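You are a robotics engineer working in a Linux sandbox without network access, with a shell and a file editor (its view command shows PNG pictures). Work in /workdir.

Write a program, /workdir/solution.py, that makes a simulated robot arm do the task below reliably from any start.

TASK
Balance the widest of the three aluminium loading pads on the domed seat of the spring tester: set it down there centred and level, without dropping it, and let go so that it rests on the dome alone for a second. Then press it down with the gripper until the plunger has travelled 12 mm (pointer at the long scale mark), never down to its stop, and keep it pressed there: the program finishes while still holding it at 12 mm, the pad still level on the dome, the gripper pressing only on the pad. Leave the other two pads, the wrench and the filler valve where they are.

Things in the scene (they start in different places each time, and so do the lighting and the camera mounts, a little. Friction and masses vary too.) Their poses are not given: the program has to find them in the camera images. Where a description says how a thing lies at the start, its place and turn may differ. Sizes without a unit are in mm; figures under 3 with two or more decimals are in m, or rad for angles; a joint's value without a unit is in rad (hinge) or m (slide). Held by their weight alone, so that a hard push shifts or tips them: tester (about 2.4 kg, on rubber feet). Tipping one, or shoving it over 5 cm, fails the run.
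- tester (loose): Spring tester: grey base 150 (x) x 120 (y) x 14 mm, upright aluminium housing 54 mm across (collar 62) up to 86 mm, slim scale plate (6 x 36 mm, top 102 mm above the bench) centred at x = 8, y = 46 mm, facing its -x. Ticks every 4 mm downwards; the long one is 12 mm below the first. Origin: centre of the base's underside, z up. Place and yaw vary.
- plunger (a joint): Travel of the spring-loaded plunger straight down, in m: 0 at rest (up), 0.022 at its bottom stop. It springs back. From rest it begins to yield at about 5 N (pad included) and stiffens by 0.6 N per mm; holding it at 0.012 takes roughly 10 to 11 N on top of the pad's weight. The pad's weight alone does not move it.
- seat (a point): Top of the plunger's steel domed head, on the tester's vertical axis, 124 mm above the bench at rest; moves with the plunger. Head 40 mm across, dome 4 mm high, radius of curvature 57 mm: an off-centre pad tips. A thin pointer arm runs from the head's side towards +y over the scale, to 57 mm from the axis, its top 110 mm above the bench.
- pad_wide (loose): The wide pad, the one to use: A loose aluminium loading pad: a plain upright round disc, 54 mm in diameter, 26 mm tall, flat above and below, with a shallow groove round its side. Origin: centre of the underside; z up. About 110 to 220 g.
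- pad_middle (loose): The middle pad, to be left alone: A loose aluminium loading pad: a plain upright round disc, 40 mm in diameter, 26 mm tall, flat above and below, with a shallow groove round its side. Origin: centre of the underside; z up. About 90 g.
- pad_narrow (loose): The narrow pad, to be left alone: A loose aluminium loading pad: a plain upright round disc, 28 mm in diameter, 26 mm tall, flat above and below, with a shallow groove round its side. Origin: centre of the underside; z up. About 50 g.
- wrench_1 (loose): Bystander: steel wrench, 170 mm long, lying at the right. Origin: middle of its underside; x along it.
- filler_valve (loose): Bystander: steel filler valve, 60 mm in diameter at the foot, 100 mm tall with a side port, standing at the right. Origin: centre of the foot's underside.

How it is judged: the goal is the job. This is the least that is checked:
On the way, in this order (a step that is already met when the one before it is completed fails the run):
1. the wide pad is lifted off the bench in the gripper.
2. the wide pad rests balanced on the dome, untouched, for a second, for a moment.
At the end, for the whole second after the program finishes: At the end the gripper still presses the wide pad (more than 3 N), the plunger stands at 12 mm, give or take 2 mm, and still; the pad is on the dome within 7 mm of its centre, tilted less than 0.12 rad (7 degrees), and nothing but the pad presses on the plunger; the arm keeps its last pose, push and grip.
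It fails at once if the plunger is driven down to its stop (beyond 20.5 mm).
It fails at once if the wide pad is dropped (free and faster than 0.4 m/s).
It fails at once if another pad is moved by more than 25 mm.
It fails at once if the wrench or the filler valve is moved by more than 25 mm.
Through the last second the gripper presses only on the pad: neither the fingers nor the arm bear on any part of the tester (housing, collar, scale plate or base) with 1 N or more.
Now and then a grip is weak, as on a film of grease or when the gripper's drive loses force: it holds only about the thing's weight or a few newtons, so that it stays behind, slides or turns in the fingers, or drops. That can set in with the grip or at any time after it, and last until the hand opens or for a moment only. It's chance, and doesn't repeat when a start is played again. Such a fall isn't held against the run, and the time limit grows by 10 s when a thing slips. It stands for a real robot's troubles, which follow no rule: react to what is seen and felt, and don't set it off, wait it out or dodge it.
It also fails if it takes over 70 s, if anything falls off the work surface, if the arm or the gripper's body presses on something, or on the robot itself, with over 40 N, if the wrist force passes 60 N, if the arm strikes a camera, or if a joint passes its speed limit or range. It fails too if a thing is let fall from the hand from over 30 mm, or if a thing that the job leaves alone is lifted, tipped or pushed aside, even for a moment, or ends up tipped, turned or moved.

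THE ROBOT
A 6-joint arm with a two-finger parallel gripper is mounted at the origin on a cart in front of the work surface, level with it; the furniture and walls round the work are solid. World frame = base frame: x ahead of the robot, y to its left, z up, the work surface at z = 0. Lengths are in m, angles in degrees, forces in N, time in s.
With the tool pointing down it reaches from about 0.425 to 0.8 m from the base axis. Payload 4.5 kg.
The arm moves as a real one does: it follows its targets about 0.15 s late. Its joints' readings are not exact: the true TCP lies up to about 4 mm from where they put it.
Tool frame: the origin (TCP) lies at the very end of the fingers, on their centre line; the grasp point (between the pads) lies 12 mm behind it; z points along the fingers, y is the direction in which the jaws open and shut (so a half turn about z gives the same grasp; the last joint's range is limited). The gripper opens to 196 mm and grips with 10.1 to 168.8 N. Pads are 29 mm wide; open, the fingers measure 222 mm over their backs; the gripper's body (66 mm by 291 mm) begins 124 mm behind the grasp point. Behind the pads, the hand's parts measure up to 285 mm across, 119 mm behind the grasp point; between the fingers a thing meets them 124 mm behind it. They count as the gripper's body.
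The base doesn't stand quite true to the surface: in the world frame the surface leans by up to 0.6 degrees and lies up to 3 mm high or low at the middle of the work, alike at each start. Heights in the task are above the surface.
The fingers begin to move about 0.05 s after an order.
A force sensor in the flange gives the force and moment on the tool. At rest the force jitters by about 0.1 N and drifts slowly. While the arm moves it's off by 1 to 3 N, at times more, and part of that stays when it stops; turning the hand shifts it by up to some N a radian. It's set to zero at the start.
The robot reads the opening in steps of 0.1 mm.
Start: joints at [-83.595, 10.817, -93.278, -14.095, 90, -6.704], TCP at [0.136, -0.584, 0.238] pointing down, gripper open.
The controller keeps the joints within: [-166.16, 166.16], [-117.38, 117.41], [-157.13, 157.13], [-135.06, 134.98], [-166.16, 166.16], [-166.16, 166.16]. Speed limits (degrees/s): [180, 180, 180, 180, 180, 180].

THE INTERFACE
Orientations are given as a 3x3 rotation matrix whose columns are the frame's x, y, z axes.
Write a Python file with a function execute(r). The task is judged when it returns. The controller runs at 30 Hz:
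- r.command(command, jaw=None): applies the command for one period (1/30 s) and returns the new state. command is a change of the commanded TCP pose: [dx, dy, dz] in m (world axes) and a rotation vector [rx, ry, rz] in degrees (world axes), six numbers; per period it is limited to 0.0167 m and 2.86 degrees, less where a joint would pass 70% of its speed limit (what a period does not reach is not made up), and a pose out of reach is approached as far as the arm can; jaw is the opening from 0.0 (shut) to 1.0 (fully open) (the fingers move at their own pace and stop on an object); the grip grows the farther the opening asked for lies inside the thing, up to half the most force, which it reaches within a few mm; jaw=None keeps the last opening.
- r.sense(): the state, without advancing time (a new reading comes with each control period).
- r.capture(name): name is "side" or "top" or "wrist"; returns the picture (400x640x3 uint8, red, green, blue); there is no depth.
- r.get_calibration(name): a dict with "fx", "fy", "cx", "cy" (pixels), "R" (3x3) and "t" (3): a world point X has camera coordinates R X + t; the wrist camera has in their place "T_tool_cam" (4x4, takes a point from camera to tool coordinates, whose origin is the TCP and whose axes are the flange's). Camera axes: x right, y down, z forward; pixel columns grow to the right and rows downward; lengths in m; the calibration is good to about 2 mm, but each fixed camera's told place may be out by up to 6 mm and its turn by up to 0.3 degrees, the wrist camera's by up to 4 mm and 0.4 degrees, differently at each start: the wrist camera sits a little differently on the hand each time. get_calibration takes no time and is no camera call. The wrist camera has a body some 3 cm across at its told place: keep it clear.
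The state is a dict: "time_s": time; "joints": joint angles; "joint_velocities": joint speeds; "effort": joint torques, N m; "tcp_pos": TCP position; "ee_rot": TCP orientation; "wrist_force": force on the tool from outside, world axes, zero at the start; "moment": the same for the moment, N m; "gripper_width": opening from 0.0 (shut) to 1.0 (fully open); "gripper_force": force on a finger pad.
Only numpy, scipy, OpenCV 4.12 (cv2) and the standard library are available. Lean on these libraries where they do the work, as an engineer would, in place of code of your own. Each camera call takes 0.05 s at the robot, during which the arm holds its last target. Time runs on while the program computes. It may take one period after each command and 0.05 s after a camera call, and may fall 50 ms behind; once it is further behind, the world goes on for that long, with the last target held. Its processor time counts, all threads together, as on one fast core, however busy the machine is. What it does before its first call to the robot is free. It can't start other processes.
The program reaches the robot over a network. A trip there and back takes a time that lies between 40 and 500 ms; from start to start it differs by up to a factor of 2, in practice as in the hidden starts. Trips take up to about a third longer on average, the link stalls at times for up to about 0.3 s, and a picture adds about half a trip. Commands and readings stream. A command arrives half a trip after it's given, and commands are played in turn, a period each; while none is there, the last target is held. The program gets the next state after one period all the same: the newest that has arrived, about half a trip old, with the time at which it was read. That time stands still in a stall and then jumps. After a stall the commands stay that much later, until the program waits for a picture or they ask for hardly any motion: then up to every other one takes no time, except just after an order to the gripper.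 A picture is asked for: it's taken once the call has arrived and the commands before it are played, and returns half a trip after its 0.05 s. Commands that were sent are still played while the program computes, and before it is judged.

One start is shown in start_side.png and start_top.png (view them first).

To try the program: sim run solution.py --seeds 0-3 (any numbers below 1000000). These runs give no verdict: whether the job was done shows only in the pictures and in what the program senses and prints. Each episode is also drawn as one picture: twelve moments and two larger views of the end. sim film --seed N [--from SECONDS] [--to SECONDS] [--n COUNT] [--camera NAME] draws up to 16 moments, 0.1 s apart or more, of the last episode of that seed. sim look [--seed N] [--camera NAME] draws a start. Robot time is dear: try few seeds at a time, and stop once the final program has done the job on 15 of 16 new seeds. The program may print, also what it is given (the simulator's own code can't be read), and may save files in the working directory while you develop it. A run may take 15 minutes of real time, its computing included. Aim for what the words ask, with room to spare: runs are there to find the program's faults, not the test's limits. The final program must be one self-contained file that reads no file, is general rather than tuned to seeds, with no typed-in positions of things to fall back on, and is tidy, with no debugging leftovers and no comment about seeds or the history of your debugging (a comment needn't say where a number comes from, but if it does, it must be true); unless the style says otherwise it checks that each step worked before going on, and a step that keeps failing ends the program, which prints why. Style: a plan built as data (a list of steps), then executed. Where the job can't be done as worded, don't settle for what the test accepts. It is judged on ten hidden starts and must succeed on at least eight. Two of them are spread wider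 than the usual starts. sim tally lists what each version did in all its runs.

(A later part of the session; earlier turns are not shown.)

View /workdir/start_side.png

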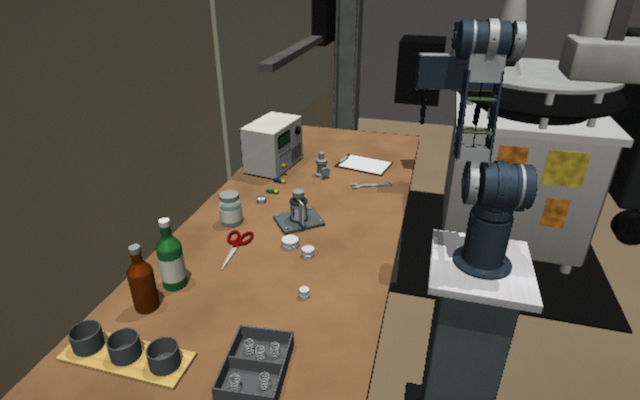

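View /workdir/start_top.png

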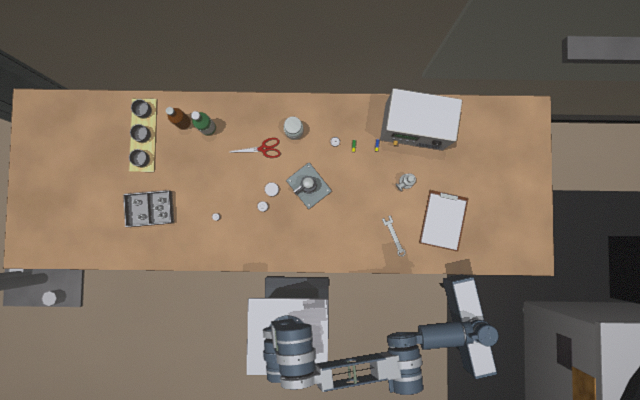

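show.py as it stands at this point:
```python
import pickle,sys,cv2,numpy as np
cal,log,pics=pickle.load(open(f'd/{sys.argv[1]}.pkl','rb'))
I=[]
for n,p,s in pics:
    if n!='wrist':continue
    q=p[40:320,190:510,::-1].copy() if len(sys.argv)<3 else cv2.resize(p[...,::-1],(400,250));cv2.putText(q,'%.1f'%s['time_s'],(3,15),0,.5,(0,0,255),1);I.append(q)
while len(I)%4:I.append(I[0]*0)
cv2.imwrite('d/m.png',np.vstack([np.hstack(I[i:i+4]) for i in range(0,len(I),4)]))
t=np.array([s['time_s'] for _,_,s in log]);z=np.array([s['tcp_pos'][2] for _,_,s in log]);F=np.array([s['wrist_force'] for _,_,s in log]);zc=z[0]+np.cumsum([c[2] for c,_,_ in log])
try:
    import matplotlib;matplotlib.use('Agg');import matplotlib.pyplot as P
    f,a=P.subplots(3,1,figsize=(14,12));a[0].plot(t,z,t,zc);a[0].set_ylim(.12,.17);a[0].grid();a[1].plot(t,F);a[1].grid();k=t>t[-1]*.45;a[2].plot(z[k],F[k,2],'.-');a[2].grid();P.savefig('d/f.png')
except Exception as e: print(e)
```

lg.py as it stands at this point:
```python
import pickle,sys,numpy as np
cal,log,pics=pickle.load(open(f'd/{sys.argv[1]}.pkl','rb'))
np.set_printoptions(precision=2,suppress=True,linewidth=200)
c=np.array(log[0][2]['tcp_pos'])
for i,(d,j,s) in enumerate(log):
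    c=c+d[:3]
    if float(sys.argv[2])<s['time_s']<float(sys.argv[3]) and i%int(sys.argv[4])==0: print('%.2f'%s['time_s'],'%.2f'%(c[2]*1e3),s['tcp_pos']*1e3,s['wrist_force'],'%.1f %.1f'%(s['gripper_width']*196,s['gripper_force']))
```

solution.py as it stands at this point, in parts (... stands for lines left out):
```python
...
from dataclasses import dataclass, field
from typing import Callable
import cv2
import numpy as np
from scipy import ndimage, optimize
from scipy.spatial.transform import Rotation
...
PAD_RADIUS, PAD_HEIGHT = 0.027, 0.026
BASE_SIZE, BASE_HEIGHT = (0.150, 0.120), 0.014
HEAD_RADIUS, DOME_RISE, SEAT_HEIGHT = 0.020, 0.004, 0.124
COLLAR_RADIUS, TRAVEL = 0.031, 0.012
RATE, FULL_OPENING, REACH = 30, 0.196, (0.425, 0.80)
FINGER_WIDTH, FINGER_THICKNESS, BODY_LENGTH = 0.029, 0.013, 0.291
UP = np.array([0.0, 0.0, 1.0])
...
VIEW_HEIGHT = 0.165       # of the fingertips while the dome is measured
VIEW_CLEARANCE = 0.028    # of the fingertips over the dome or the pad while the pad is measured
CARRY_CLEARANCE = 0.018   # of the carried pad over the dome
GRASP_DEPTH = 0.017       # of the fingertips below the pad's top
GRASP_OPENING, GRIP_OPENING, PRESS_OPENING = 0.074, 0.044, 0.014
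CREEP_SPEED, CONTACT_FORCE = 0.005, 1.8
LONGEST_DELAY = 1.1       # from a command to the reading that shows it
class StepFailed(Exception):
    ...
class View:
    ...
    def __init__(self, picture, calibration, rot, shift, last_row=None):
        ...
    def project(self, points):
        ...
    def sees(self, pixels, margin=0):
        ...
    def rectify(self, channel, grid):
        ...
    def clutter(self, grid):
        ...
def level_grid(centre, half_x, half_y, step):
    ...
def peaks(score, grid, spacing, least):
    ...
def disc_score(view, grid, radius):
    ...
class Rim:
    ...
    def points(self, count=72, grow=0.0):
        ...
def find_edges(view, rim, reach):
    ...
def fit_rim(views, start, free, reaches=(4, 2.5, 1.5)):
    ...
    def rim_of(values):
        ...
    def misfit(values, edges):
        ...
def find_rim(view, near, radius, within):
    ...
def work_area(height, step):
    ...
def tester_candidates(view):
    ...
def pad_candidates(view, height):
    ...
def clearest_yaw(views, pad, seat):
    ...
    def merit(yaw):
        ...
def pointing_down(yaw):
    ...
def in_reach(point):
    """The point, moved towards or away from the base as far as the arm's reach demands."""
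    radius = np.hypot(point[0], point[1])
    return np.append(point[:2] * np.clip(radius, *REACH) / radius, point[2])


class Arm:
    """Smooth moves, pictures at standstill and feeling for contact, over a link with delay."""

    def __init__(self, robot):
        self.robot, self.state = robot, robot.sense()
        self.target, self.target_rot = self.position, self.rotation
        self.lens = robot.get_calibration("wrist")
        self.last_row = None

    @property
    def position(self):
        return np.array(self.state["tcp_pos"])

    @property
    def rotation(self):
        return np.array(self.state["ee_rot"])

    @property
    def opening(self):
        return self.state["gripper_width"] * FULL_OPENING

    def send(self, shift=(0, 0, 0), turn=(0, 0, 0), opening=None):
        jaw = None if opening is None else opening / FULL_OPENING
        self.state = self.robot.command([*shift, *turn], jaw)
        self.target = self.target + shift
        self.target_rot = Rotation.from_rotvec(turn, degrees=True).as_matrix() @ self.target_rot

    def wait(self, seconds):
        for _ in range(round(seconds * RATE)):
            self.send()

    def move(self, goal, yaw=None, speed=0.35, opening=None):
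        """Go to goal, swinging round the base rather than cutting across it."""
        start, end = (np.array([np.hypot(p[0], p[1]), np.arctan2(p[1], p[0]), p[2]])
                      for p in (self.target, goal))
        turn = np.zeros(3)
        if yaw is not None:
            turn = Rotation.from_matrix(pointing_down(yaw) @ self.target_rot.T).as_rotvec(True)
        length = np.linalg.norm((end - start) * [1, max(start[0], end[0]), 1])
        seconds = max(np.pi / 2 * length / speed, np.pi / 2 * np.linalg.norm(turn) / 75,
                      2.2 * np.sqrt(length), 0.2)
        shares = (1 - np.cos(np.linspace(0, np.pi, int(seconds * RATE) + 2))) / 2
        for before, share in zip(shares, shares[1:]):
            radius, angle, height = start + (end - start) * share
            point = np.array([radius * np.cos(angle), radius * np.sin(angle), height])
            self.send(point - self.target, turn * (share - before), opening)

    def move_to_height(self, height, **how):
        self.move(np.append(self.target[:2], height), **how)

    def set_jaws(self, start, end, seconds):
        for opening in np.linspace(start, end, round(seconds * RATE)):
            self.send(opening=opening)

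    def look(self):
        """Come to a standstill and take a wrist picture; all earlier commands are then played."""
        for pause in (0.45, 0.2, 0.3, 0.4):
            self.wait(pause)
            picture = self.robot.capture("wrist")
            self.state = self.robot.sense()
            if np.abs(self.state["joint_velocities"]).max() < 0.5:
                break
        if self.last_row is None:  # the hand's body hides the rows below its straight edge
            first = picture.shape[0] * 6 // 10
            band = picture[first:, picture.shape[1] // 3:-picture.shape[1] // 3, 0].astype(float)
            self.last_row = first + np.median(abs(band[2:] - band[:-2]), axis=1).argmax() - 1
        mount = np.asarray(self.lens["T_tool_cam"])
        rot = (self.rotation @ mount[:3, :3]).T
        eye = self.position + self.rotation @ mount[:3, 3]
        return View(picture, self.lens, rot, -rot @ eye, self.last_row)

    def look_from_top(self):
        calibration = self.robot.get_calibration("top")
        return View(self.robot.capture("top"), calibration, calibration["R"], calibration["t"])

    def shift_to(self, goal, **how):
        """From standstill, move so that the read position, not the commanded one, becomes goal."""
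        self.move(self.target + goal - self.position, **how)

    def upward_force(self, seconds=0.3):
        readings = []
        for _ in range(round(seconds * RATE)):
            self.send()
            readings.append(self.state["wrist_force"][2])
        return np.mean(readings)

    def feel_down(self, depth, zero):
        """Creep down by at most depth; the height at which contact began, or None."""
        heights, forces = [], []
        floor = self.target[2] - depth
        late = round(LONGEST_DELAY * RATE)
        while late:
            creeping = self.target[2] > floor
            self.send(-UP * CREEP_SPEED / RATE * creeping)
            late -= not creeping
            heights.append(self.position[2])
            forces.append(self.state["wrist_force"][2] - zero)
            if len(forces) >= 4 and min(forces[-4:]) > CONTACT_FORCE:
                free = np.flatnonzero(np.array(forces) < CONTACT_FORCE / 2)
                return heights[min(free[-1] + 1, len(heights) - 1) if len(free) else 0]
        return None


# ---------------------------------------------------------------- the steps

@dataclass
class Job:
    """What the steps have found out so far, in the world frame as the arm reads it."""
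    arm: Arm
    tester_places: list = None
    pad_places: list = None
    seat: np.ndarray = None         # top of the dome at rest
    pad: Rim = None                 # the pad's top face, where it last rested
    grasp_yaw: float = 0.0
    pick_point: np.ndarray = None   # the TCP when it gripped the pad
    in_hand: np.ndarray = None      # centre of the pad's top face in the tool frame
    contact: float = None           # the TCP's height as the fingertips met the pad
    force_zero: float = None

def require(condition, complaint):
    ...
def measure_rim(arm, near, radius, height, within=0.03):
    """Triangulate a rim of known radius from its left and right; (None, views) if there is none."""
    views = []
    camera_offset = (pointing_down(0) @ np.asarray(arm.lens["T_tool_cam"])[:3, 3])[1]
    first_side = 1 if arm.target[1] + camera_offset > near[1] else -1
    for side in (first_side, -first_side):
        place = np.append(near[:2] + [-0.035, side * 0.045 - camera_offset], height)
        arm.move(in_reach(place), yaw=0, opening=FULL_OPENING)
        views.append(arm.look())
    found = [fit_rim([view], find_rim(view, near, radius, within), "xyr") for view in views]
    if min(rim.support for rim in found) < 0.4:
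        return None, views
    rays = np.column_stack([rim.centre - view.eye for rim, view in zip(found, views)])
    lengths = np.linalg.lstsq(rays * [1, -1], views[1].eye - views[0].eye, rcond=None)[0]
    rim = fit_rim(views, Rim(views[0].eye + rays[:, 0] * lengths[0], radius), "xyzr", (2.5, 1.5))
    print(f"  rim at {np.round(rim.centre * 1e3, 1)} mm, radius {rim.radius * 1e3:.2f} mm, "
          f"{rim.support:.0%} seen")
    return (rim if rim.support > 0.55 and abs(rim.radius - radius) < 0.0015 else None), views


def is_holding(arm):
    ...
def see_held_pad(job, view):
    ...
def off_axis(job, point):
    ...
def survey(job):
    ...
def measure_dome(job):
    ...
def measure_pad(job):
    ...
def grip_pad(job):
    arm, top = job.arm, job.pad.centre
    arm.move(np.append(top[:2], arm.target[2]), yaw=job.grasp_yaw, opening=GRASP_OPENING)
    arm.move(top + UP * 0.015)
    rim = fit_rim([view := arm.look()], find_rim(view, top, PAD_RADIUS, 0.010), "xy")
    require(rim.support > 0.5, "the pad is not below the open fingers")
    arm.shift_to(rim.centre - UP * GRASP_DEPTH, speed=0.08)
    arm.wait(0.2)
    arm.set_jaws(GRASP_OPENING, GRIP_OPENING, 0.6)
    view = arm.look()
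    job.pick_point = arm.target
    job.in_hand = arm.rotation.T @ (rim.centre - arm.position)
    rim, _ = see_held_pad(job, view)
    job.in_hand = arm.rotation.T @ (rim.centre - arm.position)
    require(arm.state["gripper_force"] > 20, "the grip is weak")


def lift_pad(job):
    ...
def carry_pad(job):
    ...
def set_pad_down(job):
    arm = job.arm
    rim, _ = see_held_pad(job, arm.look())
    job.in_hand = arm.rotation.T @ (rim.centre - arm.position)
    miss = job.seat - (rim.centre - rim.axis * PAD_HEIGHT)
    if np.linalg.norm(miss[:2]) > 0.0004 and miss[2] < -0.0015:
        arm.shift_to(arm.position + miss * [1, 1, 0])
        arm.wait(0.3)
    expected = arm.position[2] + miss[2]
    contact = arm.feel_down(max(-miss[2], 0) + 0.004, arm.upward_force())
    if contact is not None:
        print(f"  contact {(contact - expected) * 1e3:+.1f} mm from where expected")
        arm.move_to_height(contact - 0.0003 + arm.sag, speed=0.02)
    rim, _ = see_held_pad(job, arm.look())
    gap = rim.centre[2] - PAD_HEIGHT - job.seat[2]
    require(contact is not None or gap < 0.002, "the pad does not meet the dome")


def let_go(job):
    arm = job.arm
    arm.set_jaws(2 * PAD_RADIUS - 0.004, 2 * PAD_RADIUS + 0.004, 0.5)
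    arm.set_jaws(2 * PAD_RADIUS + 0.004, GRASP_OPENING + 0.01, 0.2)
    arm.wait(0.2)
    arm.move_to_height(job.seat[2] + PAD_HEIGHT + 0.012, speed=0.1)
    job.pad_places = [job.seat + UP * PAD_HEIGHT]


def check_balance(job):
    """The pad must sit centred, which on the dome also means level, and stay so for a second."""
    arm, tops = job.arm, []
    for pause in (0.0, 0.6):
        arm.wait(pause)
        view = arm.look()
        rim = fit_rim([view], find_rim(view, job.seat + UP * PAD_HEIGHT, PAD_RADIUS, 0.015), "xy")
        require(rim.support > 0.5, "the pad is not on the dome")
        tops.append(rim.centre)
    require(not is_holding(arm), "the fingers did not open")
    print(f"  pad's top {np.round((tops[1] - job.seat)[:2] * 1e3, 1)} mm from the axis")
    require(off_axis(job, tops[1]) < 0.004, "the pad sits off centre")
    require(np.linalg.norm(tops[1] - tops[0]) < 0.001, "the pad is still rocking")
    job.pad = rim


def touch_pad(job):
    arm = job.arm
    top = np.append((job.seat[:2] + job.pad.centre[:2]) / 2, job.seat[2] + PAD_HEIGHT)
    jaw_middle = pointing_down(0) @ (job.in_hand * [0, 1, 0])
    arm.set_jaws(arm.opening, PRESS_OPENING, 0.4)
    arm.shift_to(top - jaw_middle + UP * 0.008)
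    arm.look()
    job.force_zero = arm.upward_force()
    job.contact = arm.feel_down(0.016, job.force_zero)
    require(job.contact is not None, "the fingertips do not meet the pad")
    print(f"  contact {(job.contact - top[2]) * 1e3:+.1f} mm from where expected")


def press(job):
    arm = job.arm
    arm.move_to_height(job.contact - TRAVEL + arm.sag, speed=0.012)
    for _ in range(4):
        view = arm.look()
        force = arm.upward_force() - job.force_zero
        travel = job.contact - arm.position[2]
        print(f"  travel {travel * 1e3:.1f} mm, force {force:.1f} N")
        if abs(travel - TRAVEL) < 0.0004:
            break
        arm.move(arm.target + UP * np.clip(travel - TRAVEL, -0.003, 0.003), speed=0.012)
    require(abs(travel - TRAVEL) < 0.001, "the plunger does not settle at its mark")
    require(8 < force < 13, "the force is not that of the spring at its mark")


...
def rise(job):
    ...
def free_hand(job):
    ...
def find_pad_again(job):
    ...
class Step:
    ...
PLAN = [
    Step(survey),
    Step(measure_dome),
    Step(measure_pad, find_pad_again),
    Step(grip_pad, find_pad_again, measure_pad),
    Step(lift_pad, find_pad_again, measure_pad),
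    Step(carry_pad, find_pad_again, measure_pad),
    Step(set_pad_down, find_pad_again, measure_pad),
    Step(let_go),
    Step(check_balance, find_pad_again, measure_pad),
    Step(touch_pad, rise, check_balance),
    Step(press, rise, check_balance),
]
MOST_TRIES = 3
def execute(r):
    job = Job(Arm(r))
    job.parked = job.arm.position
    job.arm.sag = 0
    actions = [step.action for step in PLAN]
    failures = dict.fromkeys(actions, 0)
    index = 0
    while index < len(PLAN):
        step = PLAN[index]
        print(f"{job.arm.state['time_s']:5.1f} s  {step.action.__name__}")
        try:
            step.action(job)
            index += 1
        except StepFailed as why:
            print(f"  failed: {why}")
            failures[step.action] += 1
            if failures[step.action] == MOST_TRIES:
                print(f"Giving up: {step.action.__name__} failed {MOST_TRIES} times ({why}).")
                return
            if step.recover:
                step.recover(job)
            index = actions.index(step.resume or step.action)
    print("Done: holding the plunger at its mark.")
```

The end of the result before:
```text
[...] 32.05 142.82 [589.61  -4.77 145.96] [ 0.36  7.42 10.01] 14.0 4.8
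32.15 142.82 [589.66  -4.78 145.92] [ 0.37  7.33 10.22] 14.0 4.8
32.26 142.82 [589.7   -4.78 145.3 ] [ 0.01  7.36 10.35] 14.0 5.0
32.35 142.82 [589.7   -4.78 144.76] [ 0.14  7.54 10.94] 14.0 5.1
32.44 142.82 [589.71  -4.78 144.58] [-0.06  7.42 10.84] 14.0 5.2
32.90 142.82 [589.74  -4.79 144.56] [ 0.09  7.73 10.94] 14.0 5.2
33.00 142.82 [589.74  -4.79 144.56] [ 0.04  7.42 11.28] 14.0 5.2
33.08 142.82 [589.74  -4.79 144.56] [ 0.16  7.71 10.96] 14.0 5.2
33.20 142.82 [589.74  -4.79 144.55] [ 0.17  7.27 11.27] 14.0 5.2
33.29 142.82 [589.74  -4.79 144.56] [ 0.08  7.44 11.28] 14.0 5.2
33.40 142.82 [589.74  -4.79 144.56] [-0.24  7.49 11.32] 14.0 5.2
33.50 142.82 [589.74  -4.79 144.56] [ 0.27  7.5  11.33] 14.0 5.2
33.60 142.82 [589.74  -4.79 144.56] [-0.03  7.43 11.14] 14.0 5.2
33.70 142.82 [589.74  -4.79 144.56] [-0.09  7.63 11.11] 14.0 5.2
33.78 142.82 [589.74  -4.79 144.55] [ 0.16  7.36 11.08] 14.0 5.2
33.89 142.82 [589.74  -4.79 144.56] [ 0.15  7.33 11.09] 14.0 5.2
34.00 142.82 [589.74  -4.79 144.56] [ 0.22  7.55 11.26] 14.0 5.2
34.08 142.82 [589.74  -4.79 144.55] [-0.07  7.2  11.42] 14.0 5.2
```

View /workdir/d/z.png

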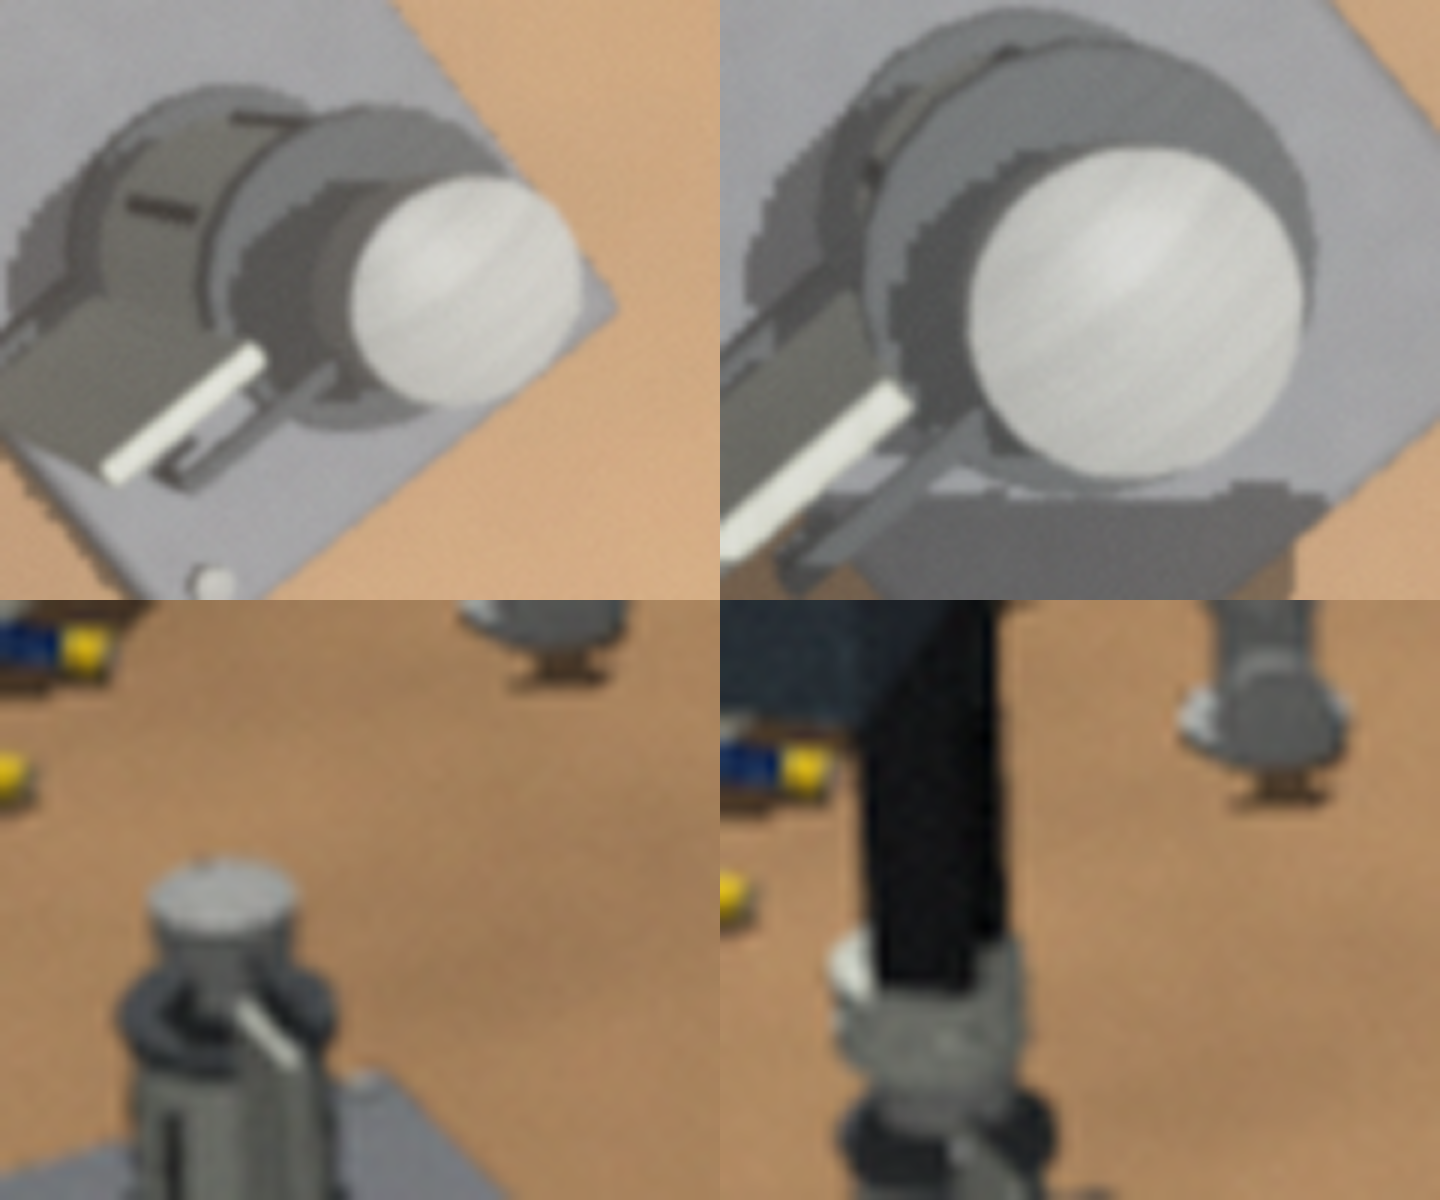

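```bash
cd /workdir; python3 - <<'E'
s=open('solution.py').read()
def rep(a,b):
    global s
    assert s.count(a)==1,(a,s.count(a)); s=s.replace(a,b)
rep('''    contact = arm.feel_down(max(-miss[2], 0) + 0.004, arm.upward_force())
''','''    zero = arm.upward_force()
    order_offset = arm.target[2] - arm.position[2]
    contact = arm.feel_down(max(-miss[2], 0) + 0.007, zero)
''')
rep("contact - 0.0003 + arm.sag, speed=0.02","contact + order_offset + 0.0002, speed=0.02")
rep('''    require(contact is not None or gap < 0.002, "the pad does not meet the dome")
''','''    require(contact is not None or gap < 0.001, "the pad does not meet the dome")
    job.pad = rim
''')
rep('''    arm.wait(0.2)
    arm.move_to_height(job.seat[2] + PAD_HEIGHT + 0.012, speed=0.1)
    job.pad_places = [job.seat + UP * PAD_HEIGHT]
''','')
rep("find_rim(view, job.seat + UP * PAD_HEIGHT, PAD_RADIUS, 0.015), \"xy\")\n        require","find_rim(view, job.pad.centre, PAD_RADIUS, 0.015), \"xy\")\n        require")
rep('''    print(f"  pad's top {np''','''    print("  rolled", np.round((tops[1]-job.pad.centre)*1e3,2))
    print(f"  pad's top {np''')
rep('''job.pad.centre[:2]) / 2, job.seat[2] + PAD_HEIGHT)''','''job.pad.centre[:2]) / 2, job.pad.centre[2])''')
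rep('''    arm.set_jaws(arm.opening, PRESS_OPENING, 0.4)
    arm.shift_to(top - jaw_middle + UP * 0.008)
    arm.look()
    job.force_zero = arm.upward_force()
''','''    arm.shift_to(top - jaw_middle + UP * 0.014, speed=0.1)
    arm.wait(0.2)
    arm.set_jaws(arm.opening, PRESS_OPENING, 0.4)
    arm.move(arm.target - UP * 0.006)
    arm.look()
    job.force_zero = arm.upward_force()
    job.order_offset = arm.target[2] - arm.position[2]
''')
rep("job.contact - TRAVEL + arm.sag","job.contact + job.order_offset - TRAVEL")
rep("    job.arm.sag = 0\n","")
rep("    job = Job(Arm(r))\n    job.parked = job.arm.position\n","    arm = Arm(r)\n    job = Job(arm, parked=arm.position)\n")
rep("    arm: Arm\n","    arm: Arm\n    parked: np.ndarray              # where the hand is out of the top camera's way\n")
rep("    force_zero: float = None\n","    order_offset: float = None      # commanded less read height, just before that\n    force_zero: float = None\n")
rep("        view = arm.look()\n        force =","        arm.look()\n        force =")
open('solution.py','w').write(s)
E
cat solution.py rec.py > dev.py; sim run dev.py --seeds 8-11
```

```text
seed 8: ran (35.33 s, 0.14 s of it while the program computed)
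  peaks (forces smoothed over 0.04 s; joint_speed as a share of its limit): {'wrist_N': 10.62, 'joint_speed': 0.25}
  printed:
      0.0 s  survey
      0.0 s  measure_dome
      rim at [426.7  27.2 127. ] mm, radius 20.13 mm, 72% seen
      6.1 s  measure_pad
      rim at [596.1 146.2  32.9] mm, radius 27.06 mm, 88% seen
      9.1 s  grip_pad
      pad [-0.2  1.6 -1.5] mm from where expected, 94% seen, grip 84 N
     13.6 s  lift_pad
      pad [ 0.1 -0.   0.1] mm from where expected, 92% seen, grip 84 N
     14.8 s  carry_pad
      pad [0.1 0.  0.4] mm from where expected, 93% seen, grip 84 N
     17.9 s  set_pad_down
      pad [-0.1  0.   0. ] mm from where expected, 92% seen, grip 84 N
      contact -3.2 mm from where expected
      pad [0.1 0.1 0.3] mm from where expected, 85% seen, grip 84 N
     21.6 s  let_go
     22.3 s  check_balance
      rolled [2.14 0.37 0.  ]
      pad's top [1.9 0.6] mm from the axis
     24.4 s  touch_pad
      contact +1.3 mm from where expected
     28.7 s  press
      travel 11.4 mm, force 10.4 N
      travel 11.9 mm, force 10.6 N
    Done: holding the plunger at its mark.
    d/r106741.pkl
seed 9: ran (34.82 s, 0.13 s of it while the program computed)
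  peaks (forces smoothed over 0.04 s; joint_speed as a share of its limit): {'wrist_N': 11.03, 'joint_speed': 0.27}
  printed:
      0.0 s  survey
      0.0 s  measure_dome
      rim at [ 520.8 -174.4  127.1] mm, radius 20.04 mm, 92% seen
      5.0 s  measure_pad
      rim at [507.  191.   33.6] mm, radius 26.85 mm, 99% seen
      8.5 s  grip_pad
      pad [-0.7 -1.1 -2.2] mm from where expected, 93% seen, grip 84 N
     12.7 s  lift_pad
      pad [0.  0.  0.1] mm from where expected, 100% seen, grip 84 N
     13.9 s  carry_pad
      pad [0.1 0.  0.1] mm from where expected, 100% seen, grip 84 N
     17.6 s  set_pad_down
      pad [-0.1 -0.  -0.3] mm from where expected, 89% seen, grip 84 N
      contact -3.7 mm from where expected
      pad [-0.1  0.  -0.2] mm from where expected, 82% seen, grip 84 N
     21.4 s  let_go
     22.1 s  check_balance
      rolled [3.05 0.54 0.  ]
      pad's top [2.7 0.6] mm from the axis
     24.2 s  touch_pad
      contact +1.8 mm from where expected
     28.3 s  press
      travel 11.1 mm, force 10.8 N
      travel 11.9 mm, force 11.1 N
    Done: holding the plunger at its mark.
    d/r100531.pkl
seed 10: ran (49.68 s, 0.54 s of it while the program computed)
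  peaks (forces smoothed over 0.04 s; joint_speed as a share of its limit): {'wrist_N': 5.05, 'joint_speed': 0.26}
  printed:
      0.0 s  survey
      0.0 s  measure_dome
      rim at [ 619.8 -235.7  123.8] mm, radius 20.13 mm, 82% seen
      5.5 s  measure_pad
      rim at [539.4 110.1  28.9] mm, radius 27.13 mm, 75% seen
      9.2 s  grip_pad
      pad [-0.   3.5 -0.4] mm from where expected, 88% seen, grip 84 N
     13.8 s  lift_pad
      pad [-0.1  0.  -0.1] mm from where expected, 88% seen, grip 84 N
     15.1 s  carry_pad
      pad [-0.1  0.  -0.3] mm from where expected, 90% seen, grip 84 N
     19.0 s  set_pad_down
      pad [0.  0.  0.2] mm from where expected, 83% seen, grip 84 N
      contact -2.4 mm from where expected
      pad [-0. -0.  0.] mm from where expected, 83% seen, grip 84 N
     22.9 s  let_go
     23.6 s  check_balance
      failed: the pad is not on the dome
     27.0 s  measure_pad
      rim at [ 586.2 -454.9   32.8] mm, radius 27.00 mm, 0% seen
      failed: the wide pad is not to be seen lying flat
     33.1 s  measure_pad
      rim at [ 591.5 -451.7   74.2] mm, radius 27.00 mm, 0% seen
      failed: the wide pad is not to be seen lying flat
     40.8 s  measure_pad
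      failed: the wide pad is not to be seen lying flat
    Giving up: measure_pad failed 3 times (the wide pad is not to be seen lying flat).
    d/r113962.pkl
seed 11: stopped at 70.00 s: out of time (70.0 s, 0.53 s of it while the program computed)
  peaks (forces smoothed over 0.04 s; joint_speed as a share of its limit): {'wrist_N': 4.78, 'joint_speed': 0.35}
  printed:
      0.0 s  survey
      0.0 s  measure_dome
      rim at [ 397.6 -235.5  123.2] mm, radius 20.13 mm, 93% seen
      4.5 s  measure_pad
      rim at [466.  390.4  31.2] mm, radius 27.12 mm, 83% seen
      9.6 s  grip_pad
      pad [ 0.1 -0.9  0.3] mm from where expected, 96% seen, grip 84 N
     13.9 s  lift_pad
      pad [-0.  -0.  -0.2] mm from where expected, 97% seen, grip 84 N
     15.1 s  carry_pad
      pad [-0.2 -0.1 -0.7] mm from where expected, 96% seen, grip 84 N
     20.5 s  set_pad_down
      pad [0.  0.  0.1] mm from where expected, 94% seen, grip 84 N
      contact -2.8 mm from where expected
      pad [-0.1 -0.  -0.1] mm from where expected, 94% seen, grip 84 N
     24.3 s  let_go
     25.0 s  check_balance
      rolled [ 1.41 -0.09  0.  ]
      pad's top [1.2 0. ] mm from the axis
      failed: the pad is still rocking
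     29.6 s  measure_pad
      rim at [ 400.2 -235.6  152.2] mm, radius 26.81 mm, 78% seen
     32.5 s  grip_pad
      pad [ 0.4 -0.9  0.6] mm from where expected, 85% seen, grip 84 N
     36.3 s  lift_pad
      pad [-0.1 -0.1 -0.1] mm from where expected, 90% seen, grip 84 N
     37.5 s  carry_pad
      pad [-0.  -0.  -0.2] mm from where expected, 93% seen, grip 84 N
     39.3 s  set_pad_down
      pad [0.  0.  0.2] mm from where expected, 88% seen, grip 84 N
      contact -0.2 mm from where expected
      pad [-0.  0.  0.] mm from where expected, 88% seen, grip 84 N
     42.4 s  let_go
     43.1 s  check_balance
      failed: the pad is not on the dome
     48.6 s  measure_pad
      rim at [ 641.8 -446.9   76.4] mm, radius 27.00 mm, 0% seen
      failed: the wide pad is not to be seen lying flat
     59.0 s  measure_pad
      rim at [ 642.  -446.6   74.4] mm, radius 27.00 mm, 0% seen
      failed: the wide pad is not to be seen lying flat
     66.5 s  measure_pad
seed 8 drawn, picture: /workdir/pics/film_6_8.png
seed 9 drawn, picture: /workdir/pics/film_6_9.png
seed 10 drawn, picture: /workdir/pics/film_6_10.png
seed 11 drawn, picture: /workdir/pics/film_6_11.png
4 run
```

```bash
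cd /workdir; python3 show.py r113962; python3 lg.py r113962 21.5 25 2; sim film --seed 10 --from 22.6 --to 24.2 --n 16 --camera wrist;  sim film --seed 11 --from 24 --to 27 --n 16 --camera wrist; ls -t pics d| head -30
```

View /workdir/d/m.png

View /workdir/pics/film_6_11.png

```text
No module named 'matplotlib'
21.53 132.75 [ 619.74 -239.45  135.36] [ 1.23 -2.74 -1.43] 52.9 84.4
21.60 132.41 [ 619.74 -239.45  135.03] [ 1.1  -3.07 -0.82] 52.9 84.4
21.67 132.08 [ 619.8  -239.48  134.78] [ 0.63 -2.55  0.77] 52.9 84.4
21.71 131.75 [ 619.93 -239.54  134.76] [ 0.79 -2.86  1.3 ] 52.9 84.4
21.78 131.41 [ 620.11 -239.64  134.68] [ 0.47 -3.16  3.04] 52.9 84.4
21.86 131.93 [ 620.27 -239.71  134.56] [ 0.38 -2.75  4.39] 52.9 84.4
21.93 133.08 [ 620.24 -239.7   134.2 ] [ 0.57 -3.12  4.01] 52.9 84.4
21.99 134.01 [ 620.22 -239.69  133.8 ] [ 1.28 -3.14  4.7 ] 52.9 84.4
22.03 134.14 [ 620.21 -239.68  133.55] [ 1.48 -3.27  4.54] 52.9 84.4
22.12 134.14 [ 620.16 -239.66  133.06] [ 1.92 -3.48  5.08] 52.9 84.4
22.18 134.14 [ 620.15 -239.66  133.02] [ 1.85 -3.44  5.4 ] 52.9 84.4
22.24 134.14 [ 619.97 -239.57  132.89] [ 2.04 -3.68  5.41] 52.9 84.4
22.32 134.14 [ 619.47 -239.31  132.8 ] [ 1.96 -3.43  4.88] 52.9 84.4
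22.39 134.14 [ 619.45 -239.3   133.37] [ 1.47 -3.09  4.92] 52.9 84.4
22.47 134.14 [ 619.45 -239.3   133.78] [ 1.65 -3.25  4.35] 52.9 84.4
22.93 134.14 [ 619.57 -239.36  134.66] [ 0.5  -2.72  3.51] 52.9 84.4
22.99 134.14 [ 619.56 -239.36  134.67] [ 0.77 -2.69  3.45] 52.9 84.4
23.05 134.14 [ 619.56 -239.36  134.67] [ 0.51 -2.6   3.12] 52.9 84.4
23.12 134.14 [ 619.56 -239.36  134.68] [ 0.31 -2.84  3.05] 52.9 84.4
23.18 134.14 [ 619.56 -239.36  134.68] [ 0.39 -2.51  2.97] 52.9 84.4
23.26 134.14 [ 619.56 -239.35  134.69] [ 0.64 -2.81  2.5 ] 52.9 77.8
23.32 134.14 [ 619.56 -239.35  134.69] [ 0.66 -2.46  2.59] 53.2 46.0
23.38 134.14 [ 619.56 -239.35  134.7 ] [ 0.76 -2.19  2.45] 53.6 14.5
23.46 134.14 [ 619.52 -239.34  134.64] [ 0.92 -3.38 -0.39] 54.1 0.0
23.52 134.14 [ 619.46 -239.3   134.59] [ 1.13 -2.85 -0.19] 54.9 0.0
23.56 134.14 [ 619.45 -239.3   134.59] [ 1.03 -2.66  0.02] 55.6 0.0
23.67 134.14 [ 619.45 -239.3   134.6 ] [ 1.03 -3.07 -0.09] 57.2 0.0
23.73 134.14 [ 619.45 -239.3   134.6 ] [ 1.22 -3.13 -0.29] 58.0 0.0
23.79 134.14 [ 619.45 -239.3   134.59] [ 1.27 -3.01 -0.26] 64.8 0.0
23.84 134.14 [ 619.45 -239.3   134.6 ] [ 1.23 -3.06 -0.16] 71.9 0.0
23.89 134.14 [ 619.45 -239.3   134.6 ] [ 1.24 -2.95  0.08] 79.0 0.0
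23.99 134.14 [ 619.45 -239.3   134.6 ] [ 1.06 -3.    0.12] 83.4 0.0
24.07 134.14 [ 619.45 -239.3   134.59] [ 0.92 -2.88 -0.07] 83.9 0.0
24.54 134.14 [ 619.45 -239.3   134.6 ] [ 1.29 -2.64 -0.19] 84.0 0.0
24.60 134.14 [ 619.45 -239.3   134.6 ] [ 0.99 -3.06 -0.11] 84.0 0.0
24.67 134.14 [ 619.45 -239.3   134.6 ] [ 0.88 -2.99  0.05] 84.0 0.0
24.73 134.14 [ 619.45 -239.3   134.6 ] [ 1.37 -2.97  0.07] 84.0 0.0
24.80 134.14 [ 619.45 -239.3   134.6 ] [ 1.13 -2.91 -0.16] 83.7 0.0
24.86 134.14 [ 619.45 -239.3   134.6 ] [ 1.22 -3.04 -0.14] 82.6 0.0
24.94 134.14 [ 619.45 -239.3   134.6 ] [ 0.94 -2.97  0.14] 80.4 0.0
24.98 134.14 [ 619.45 -239.3   134.6 ] [ 1.19 -3.01  0.03] 79.4 0.0
picture: /workdir/pics/part_0_10.png
picture: /workdir/pics/part_1_11.png
pics:
part_1_11.png
part_0_10.png
film_6_11.png
film_6_10.png
film_6_9.png
film_6_8.png
film_2_1.png
look_28.png
look_27.png
look_26.png
look_25.png
look_24.png
look_23.png
look_22.png
look_21.png
look_20.png
look_19.png
look_18.png
look_17.png
look_16.png
look_15.png
look_14.png
look_13.png
look_12.png
look_11.png
look_10.png
look_9.png
look_8.png
look_7.png
```

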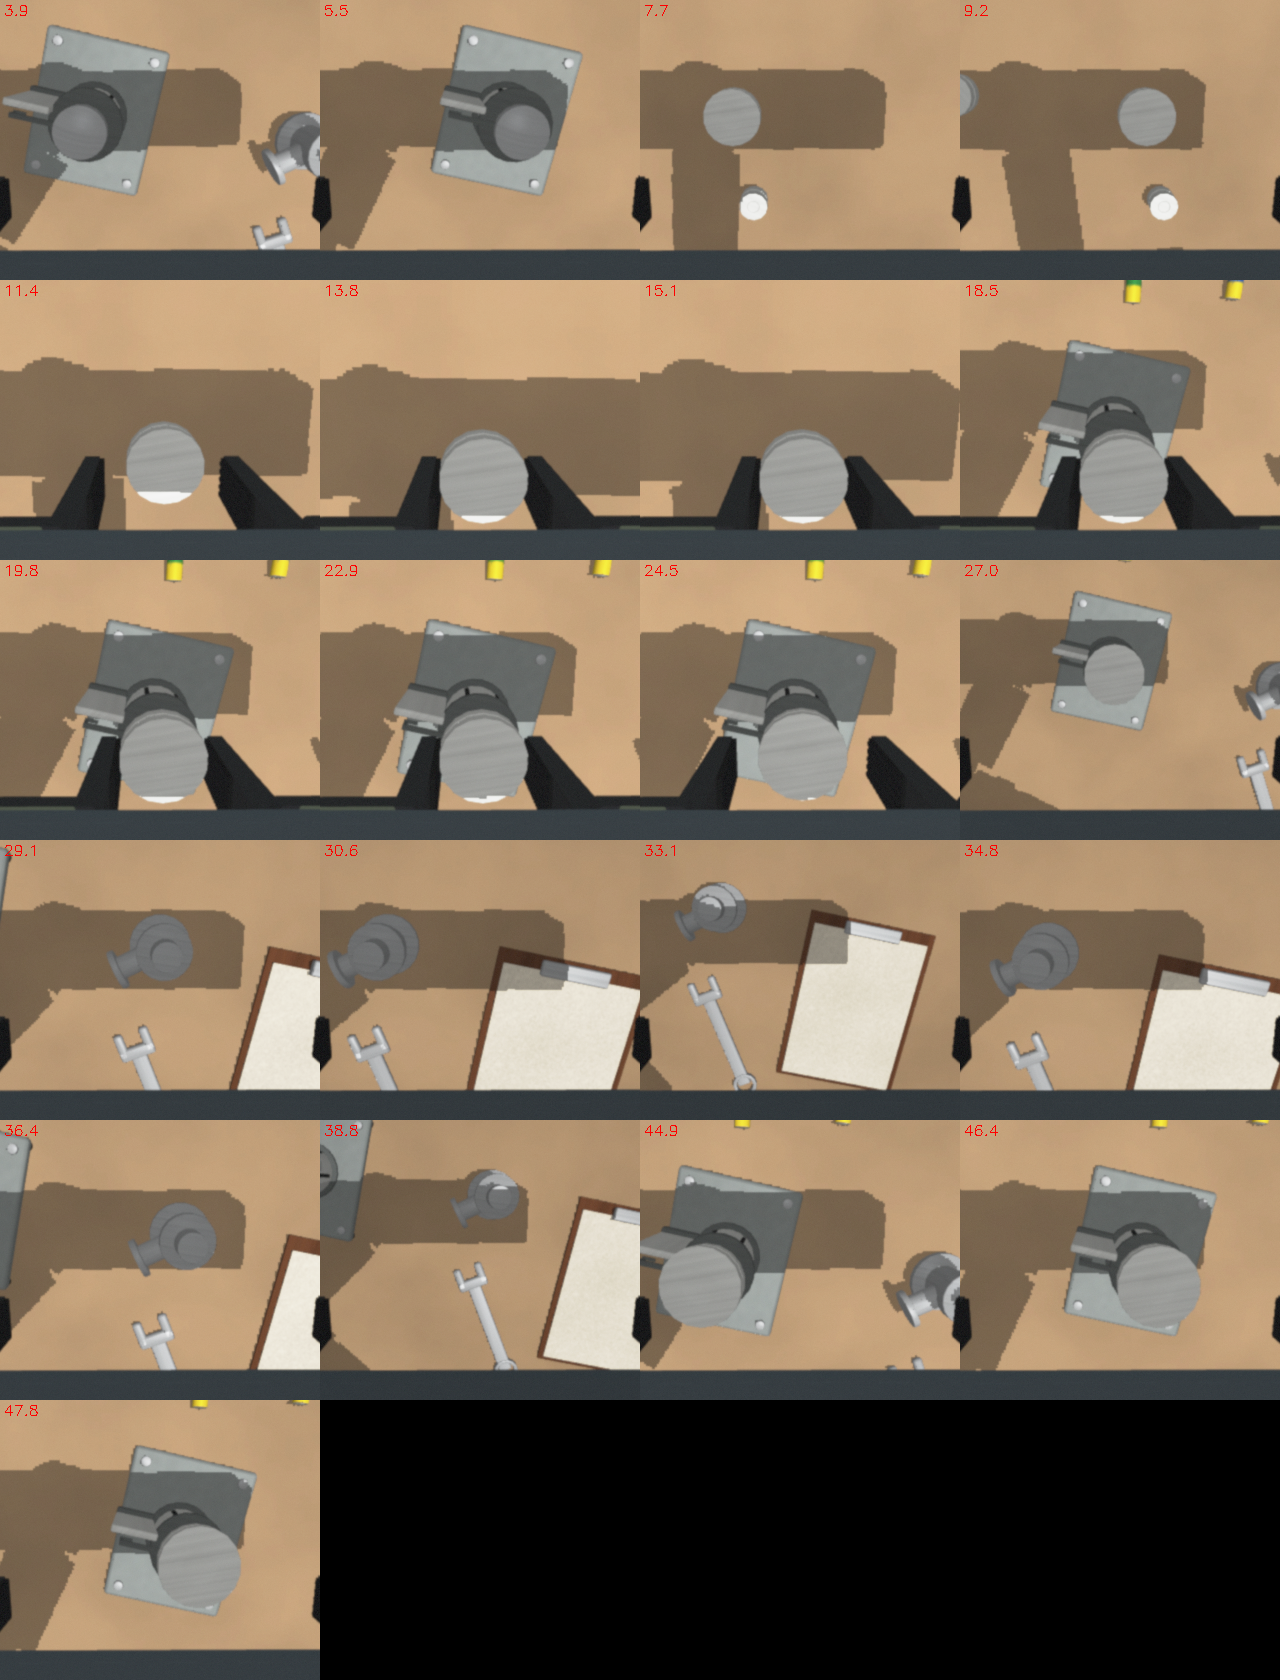

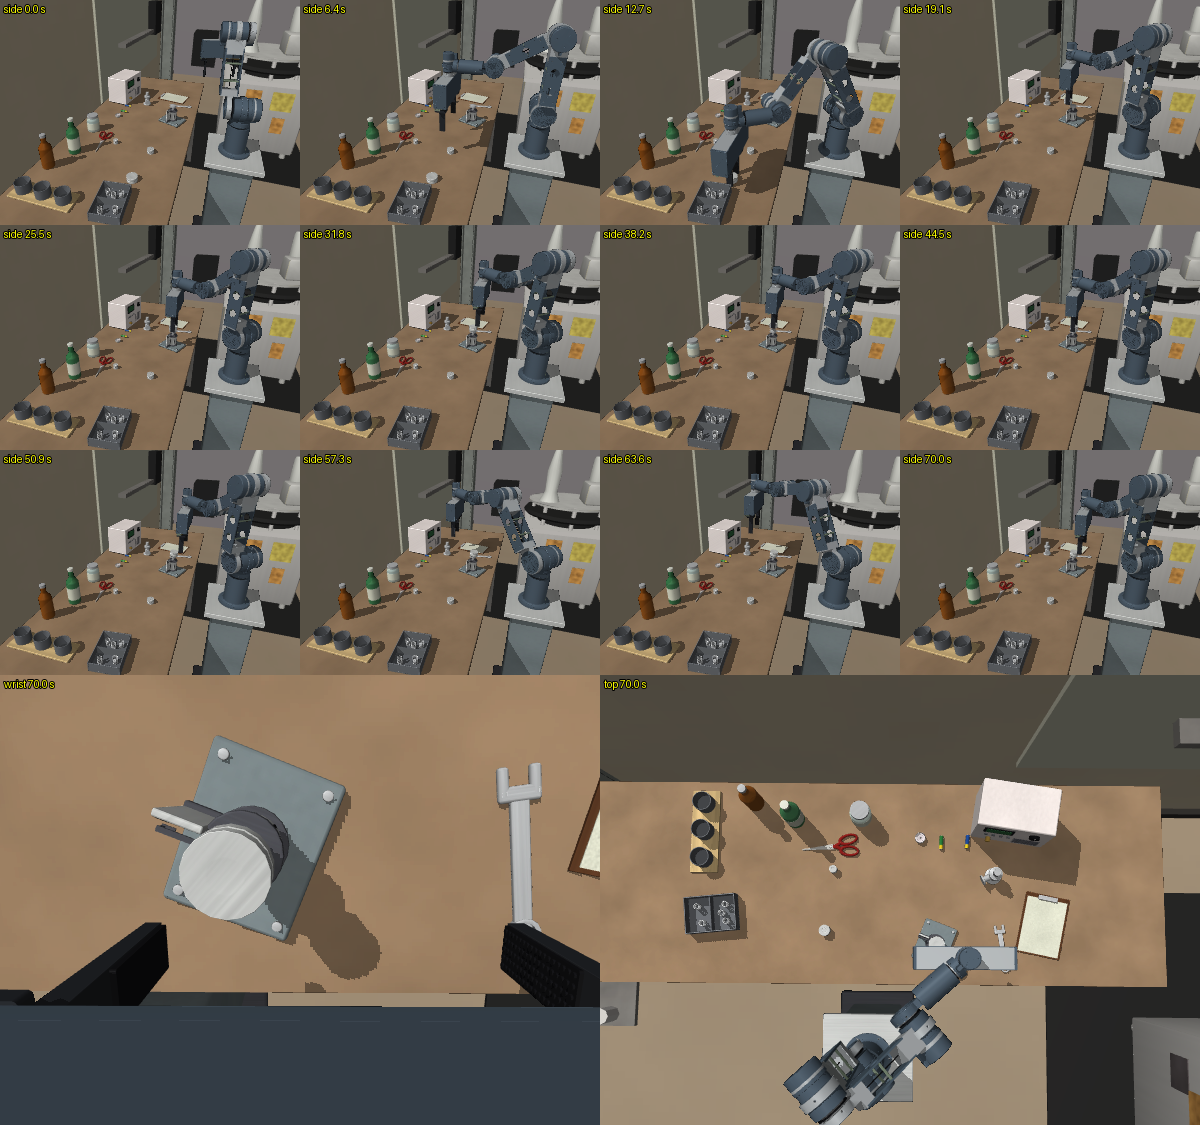

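```bash
cd /workdir; ls -t d/*.pkl; python3 -c "
import cv2,pickle,numpy as np
o=[]
for n in('r104341','r106741','r100531','r113962'):
  cal,log,pics=pickle.load(open(f'd/{n}.pkl','rb'))
  W=[p[1][...,::-1] for p in pics if p[0]=='wrist']
  o.append(np.hstack([cv2.resize(W[k][y:y+120,x:x+120],None,fx=3.2,fy=3.2,interpolation=cv2.INTER_CUBIC) for k,x,y in((2,235,95),(6,293,172),(9,293,172),(10,293,172))]))
cv2.imwrite('d/z.png',np.vstack(o))"
```

View /workdir/d/z.png

View /workdir/pics/part_1_11.png

```text
d/r113962.pkl
d/r106741.pkl
d/r100531.pkl
d/r104341.pkl
d/probe.pkl
```

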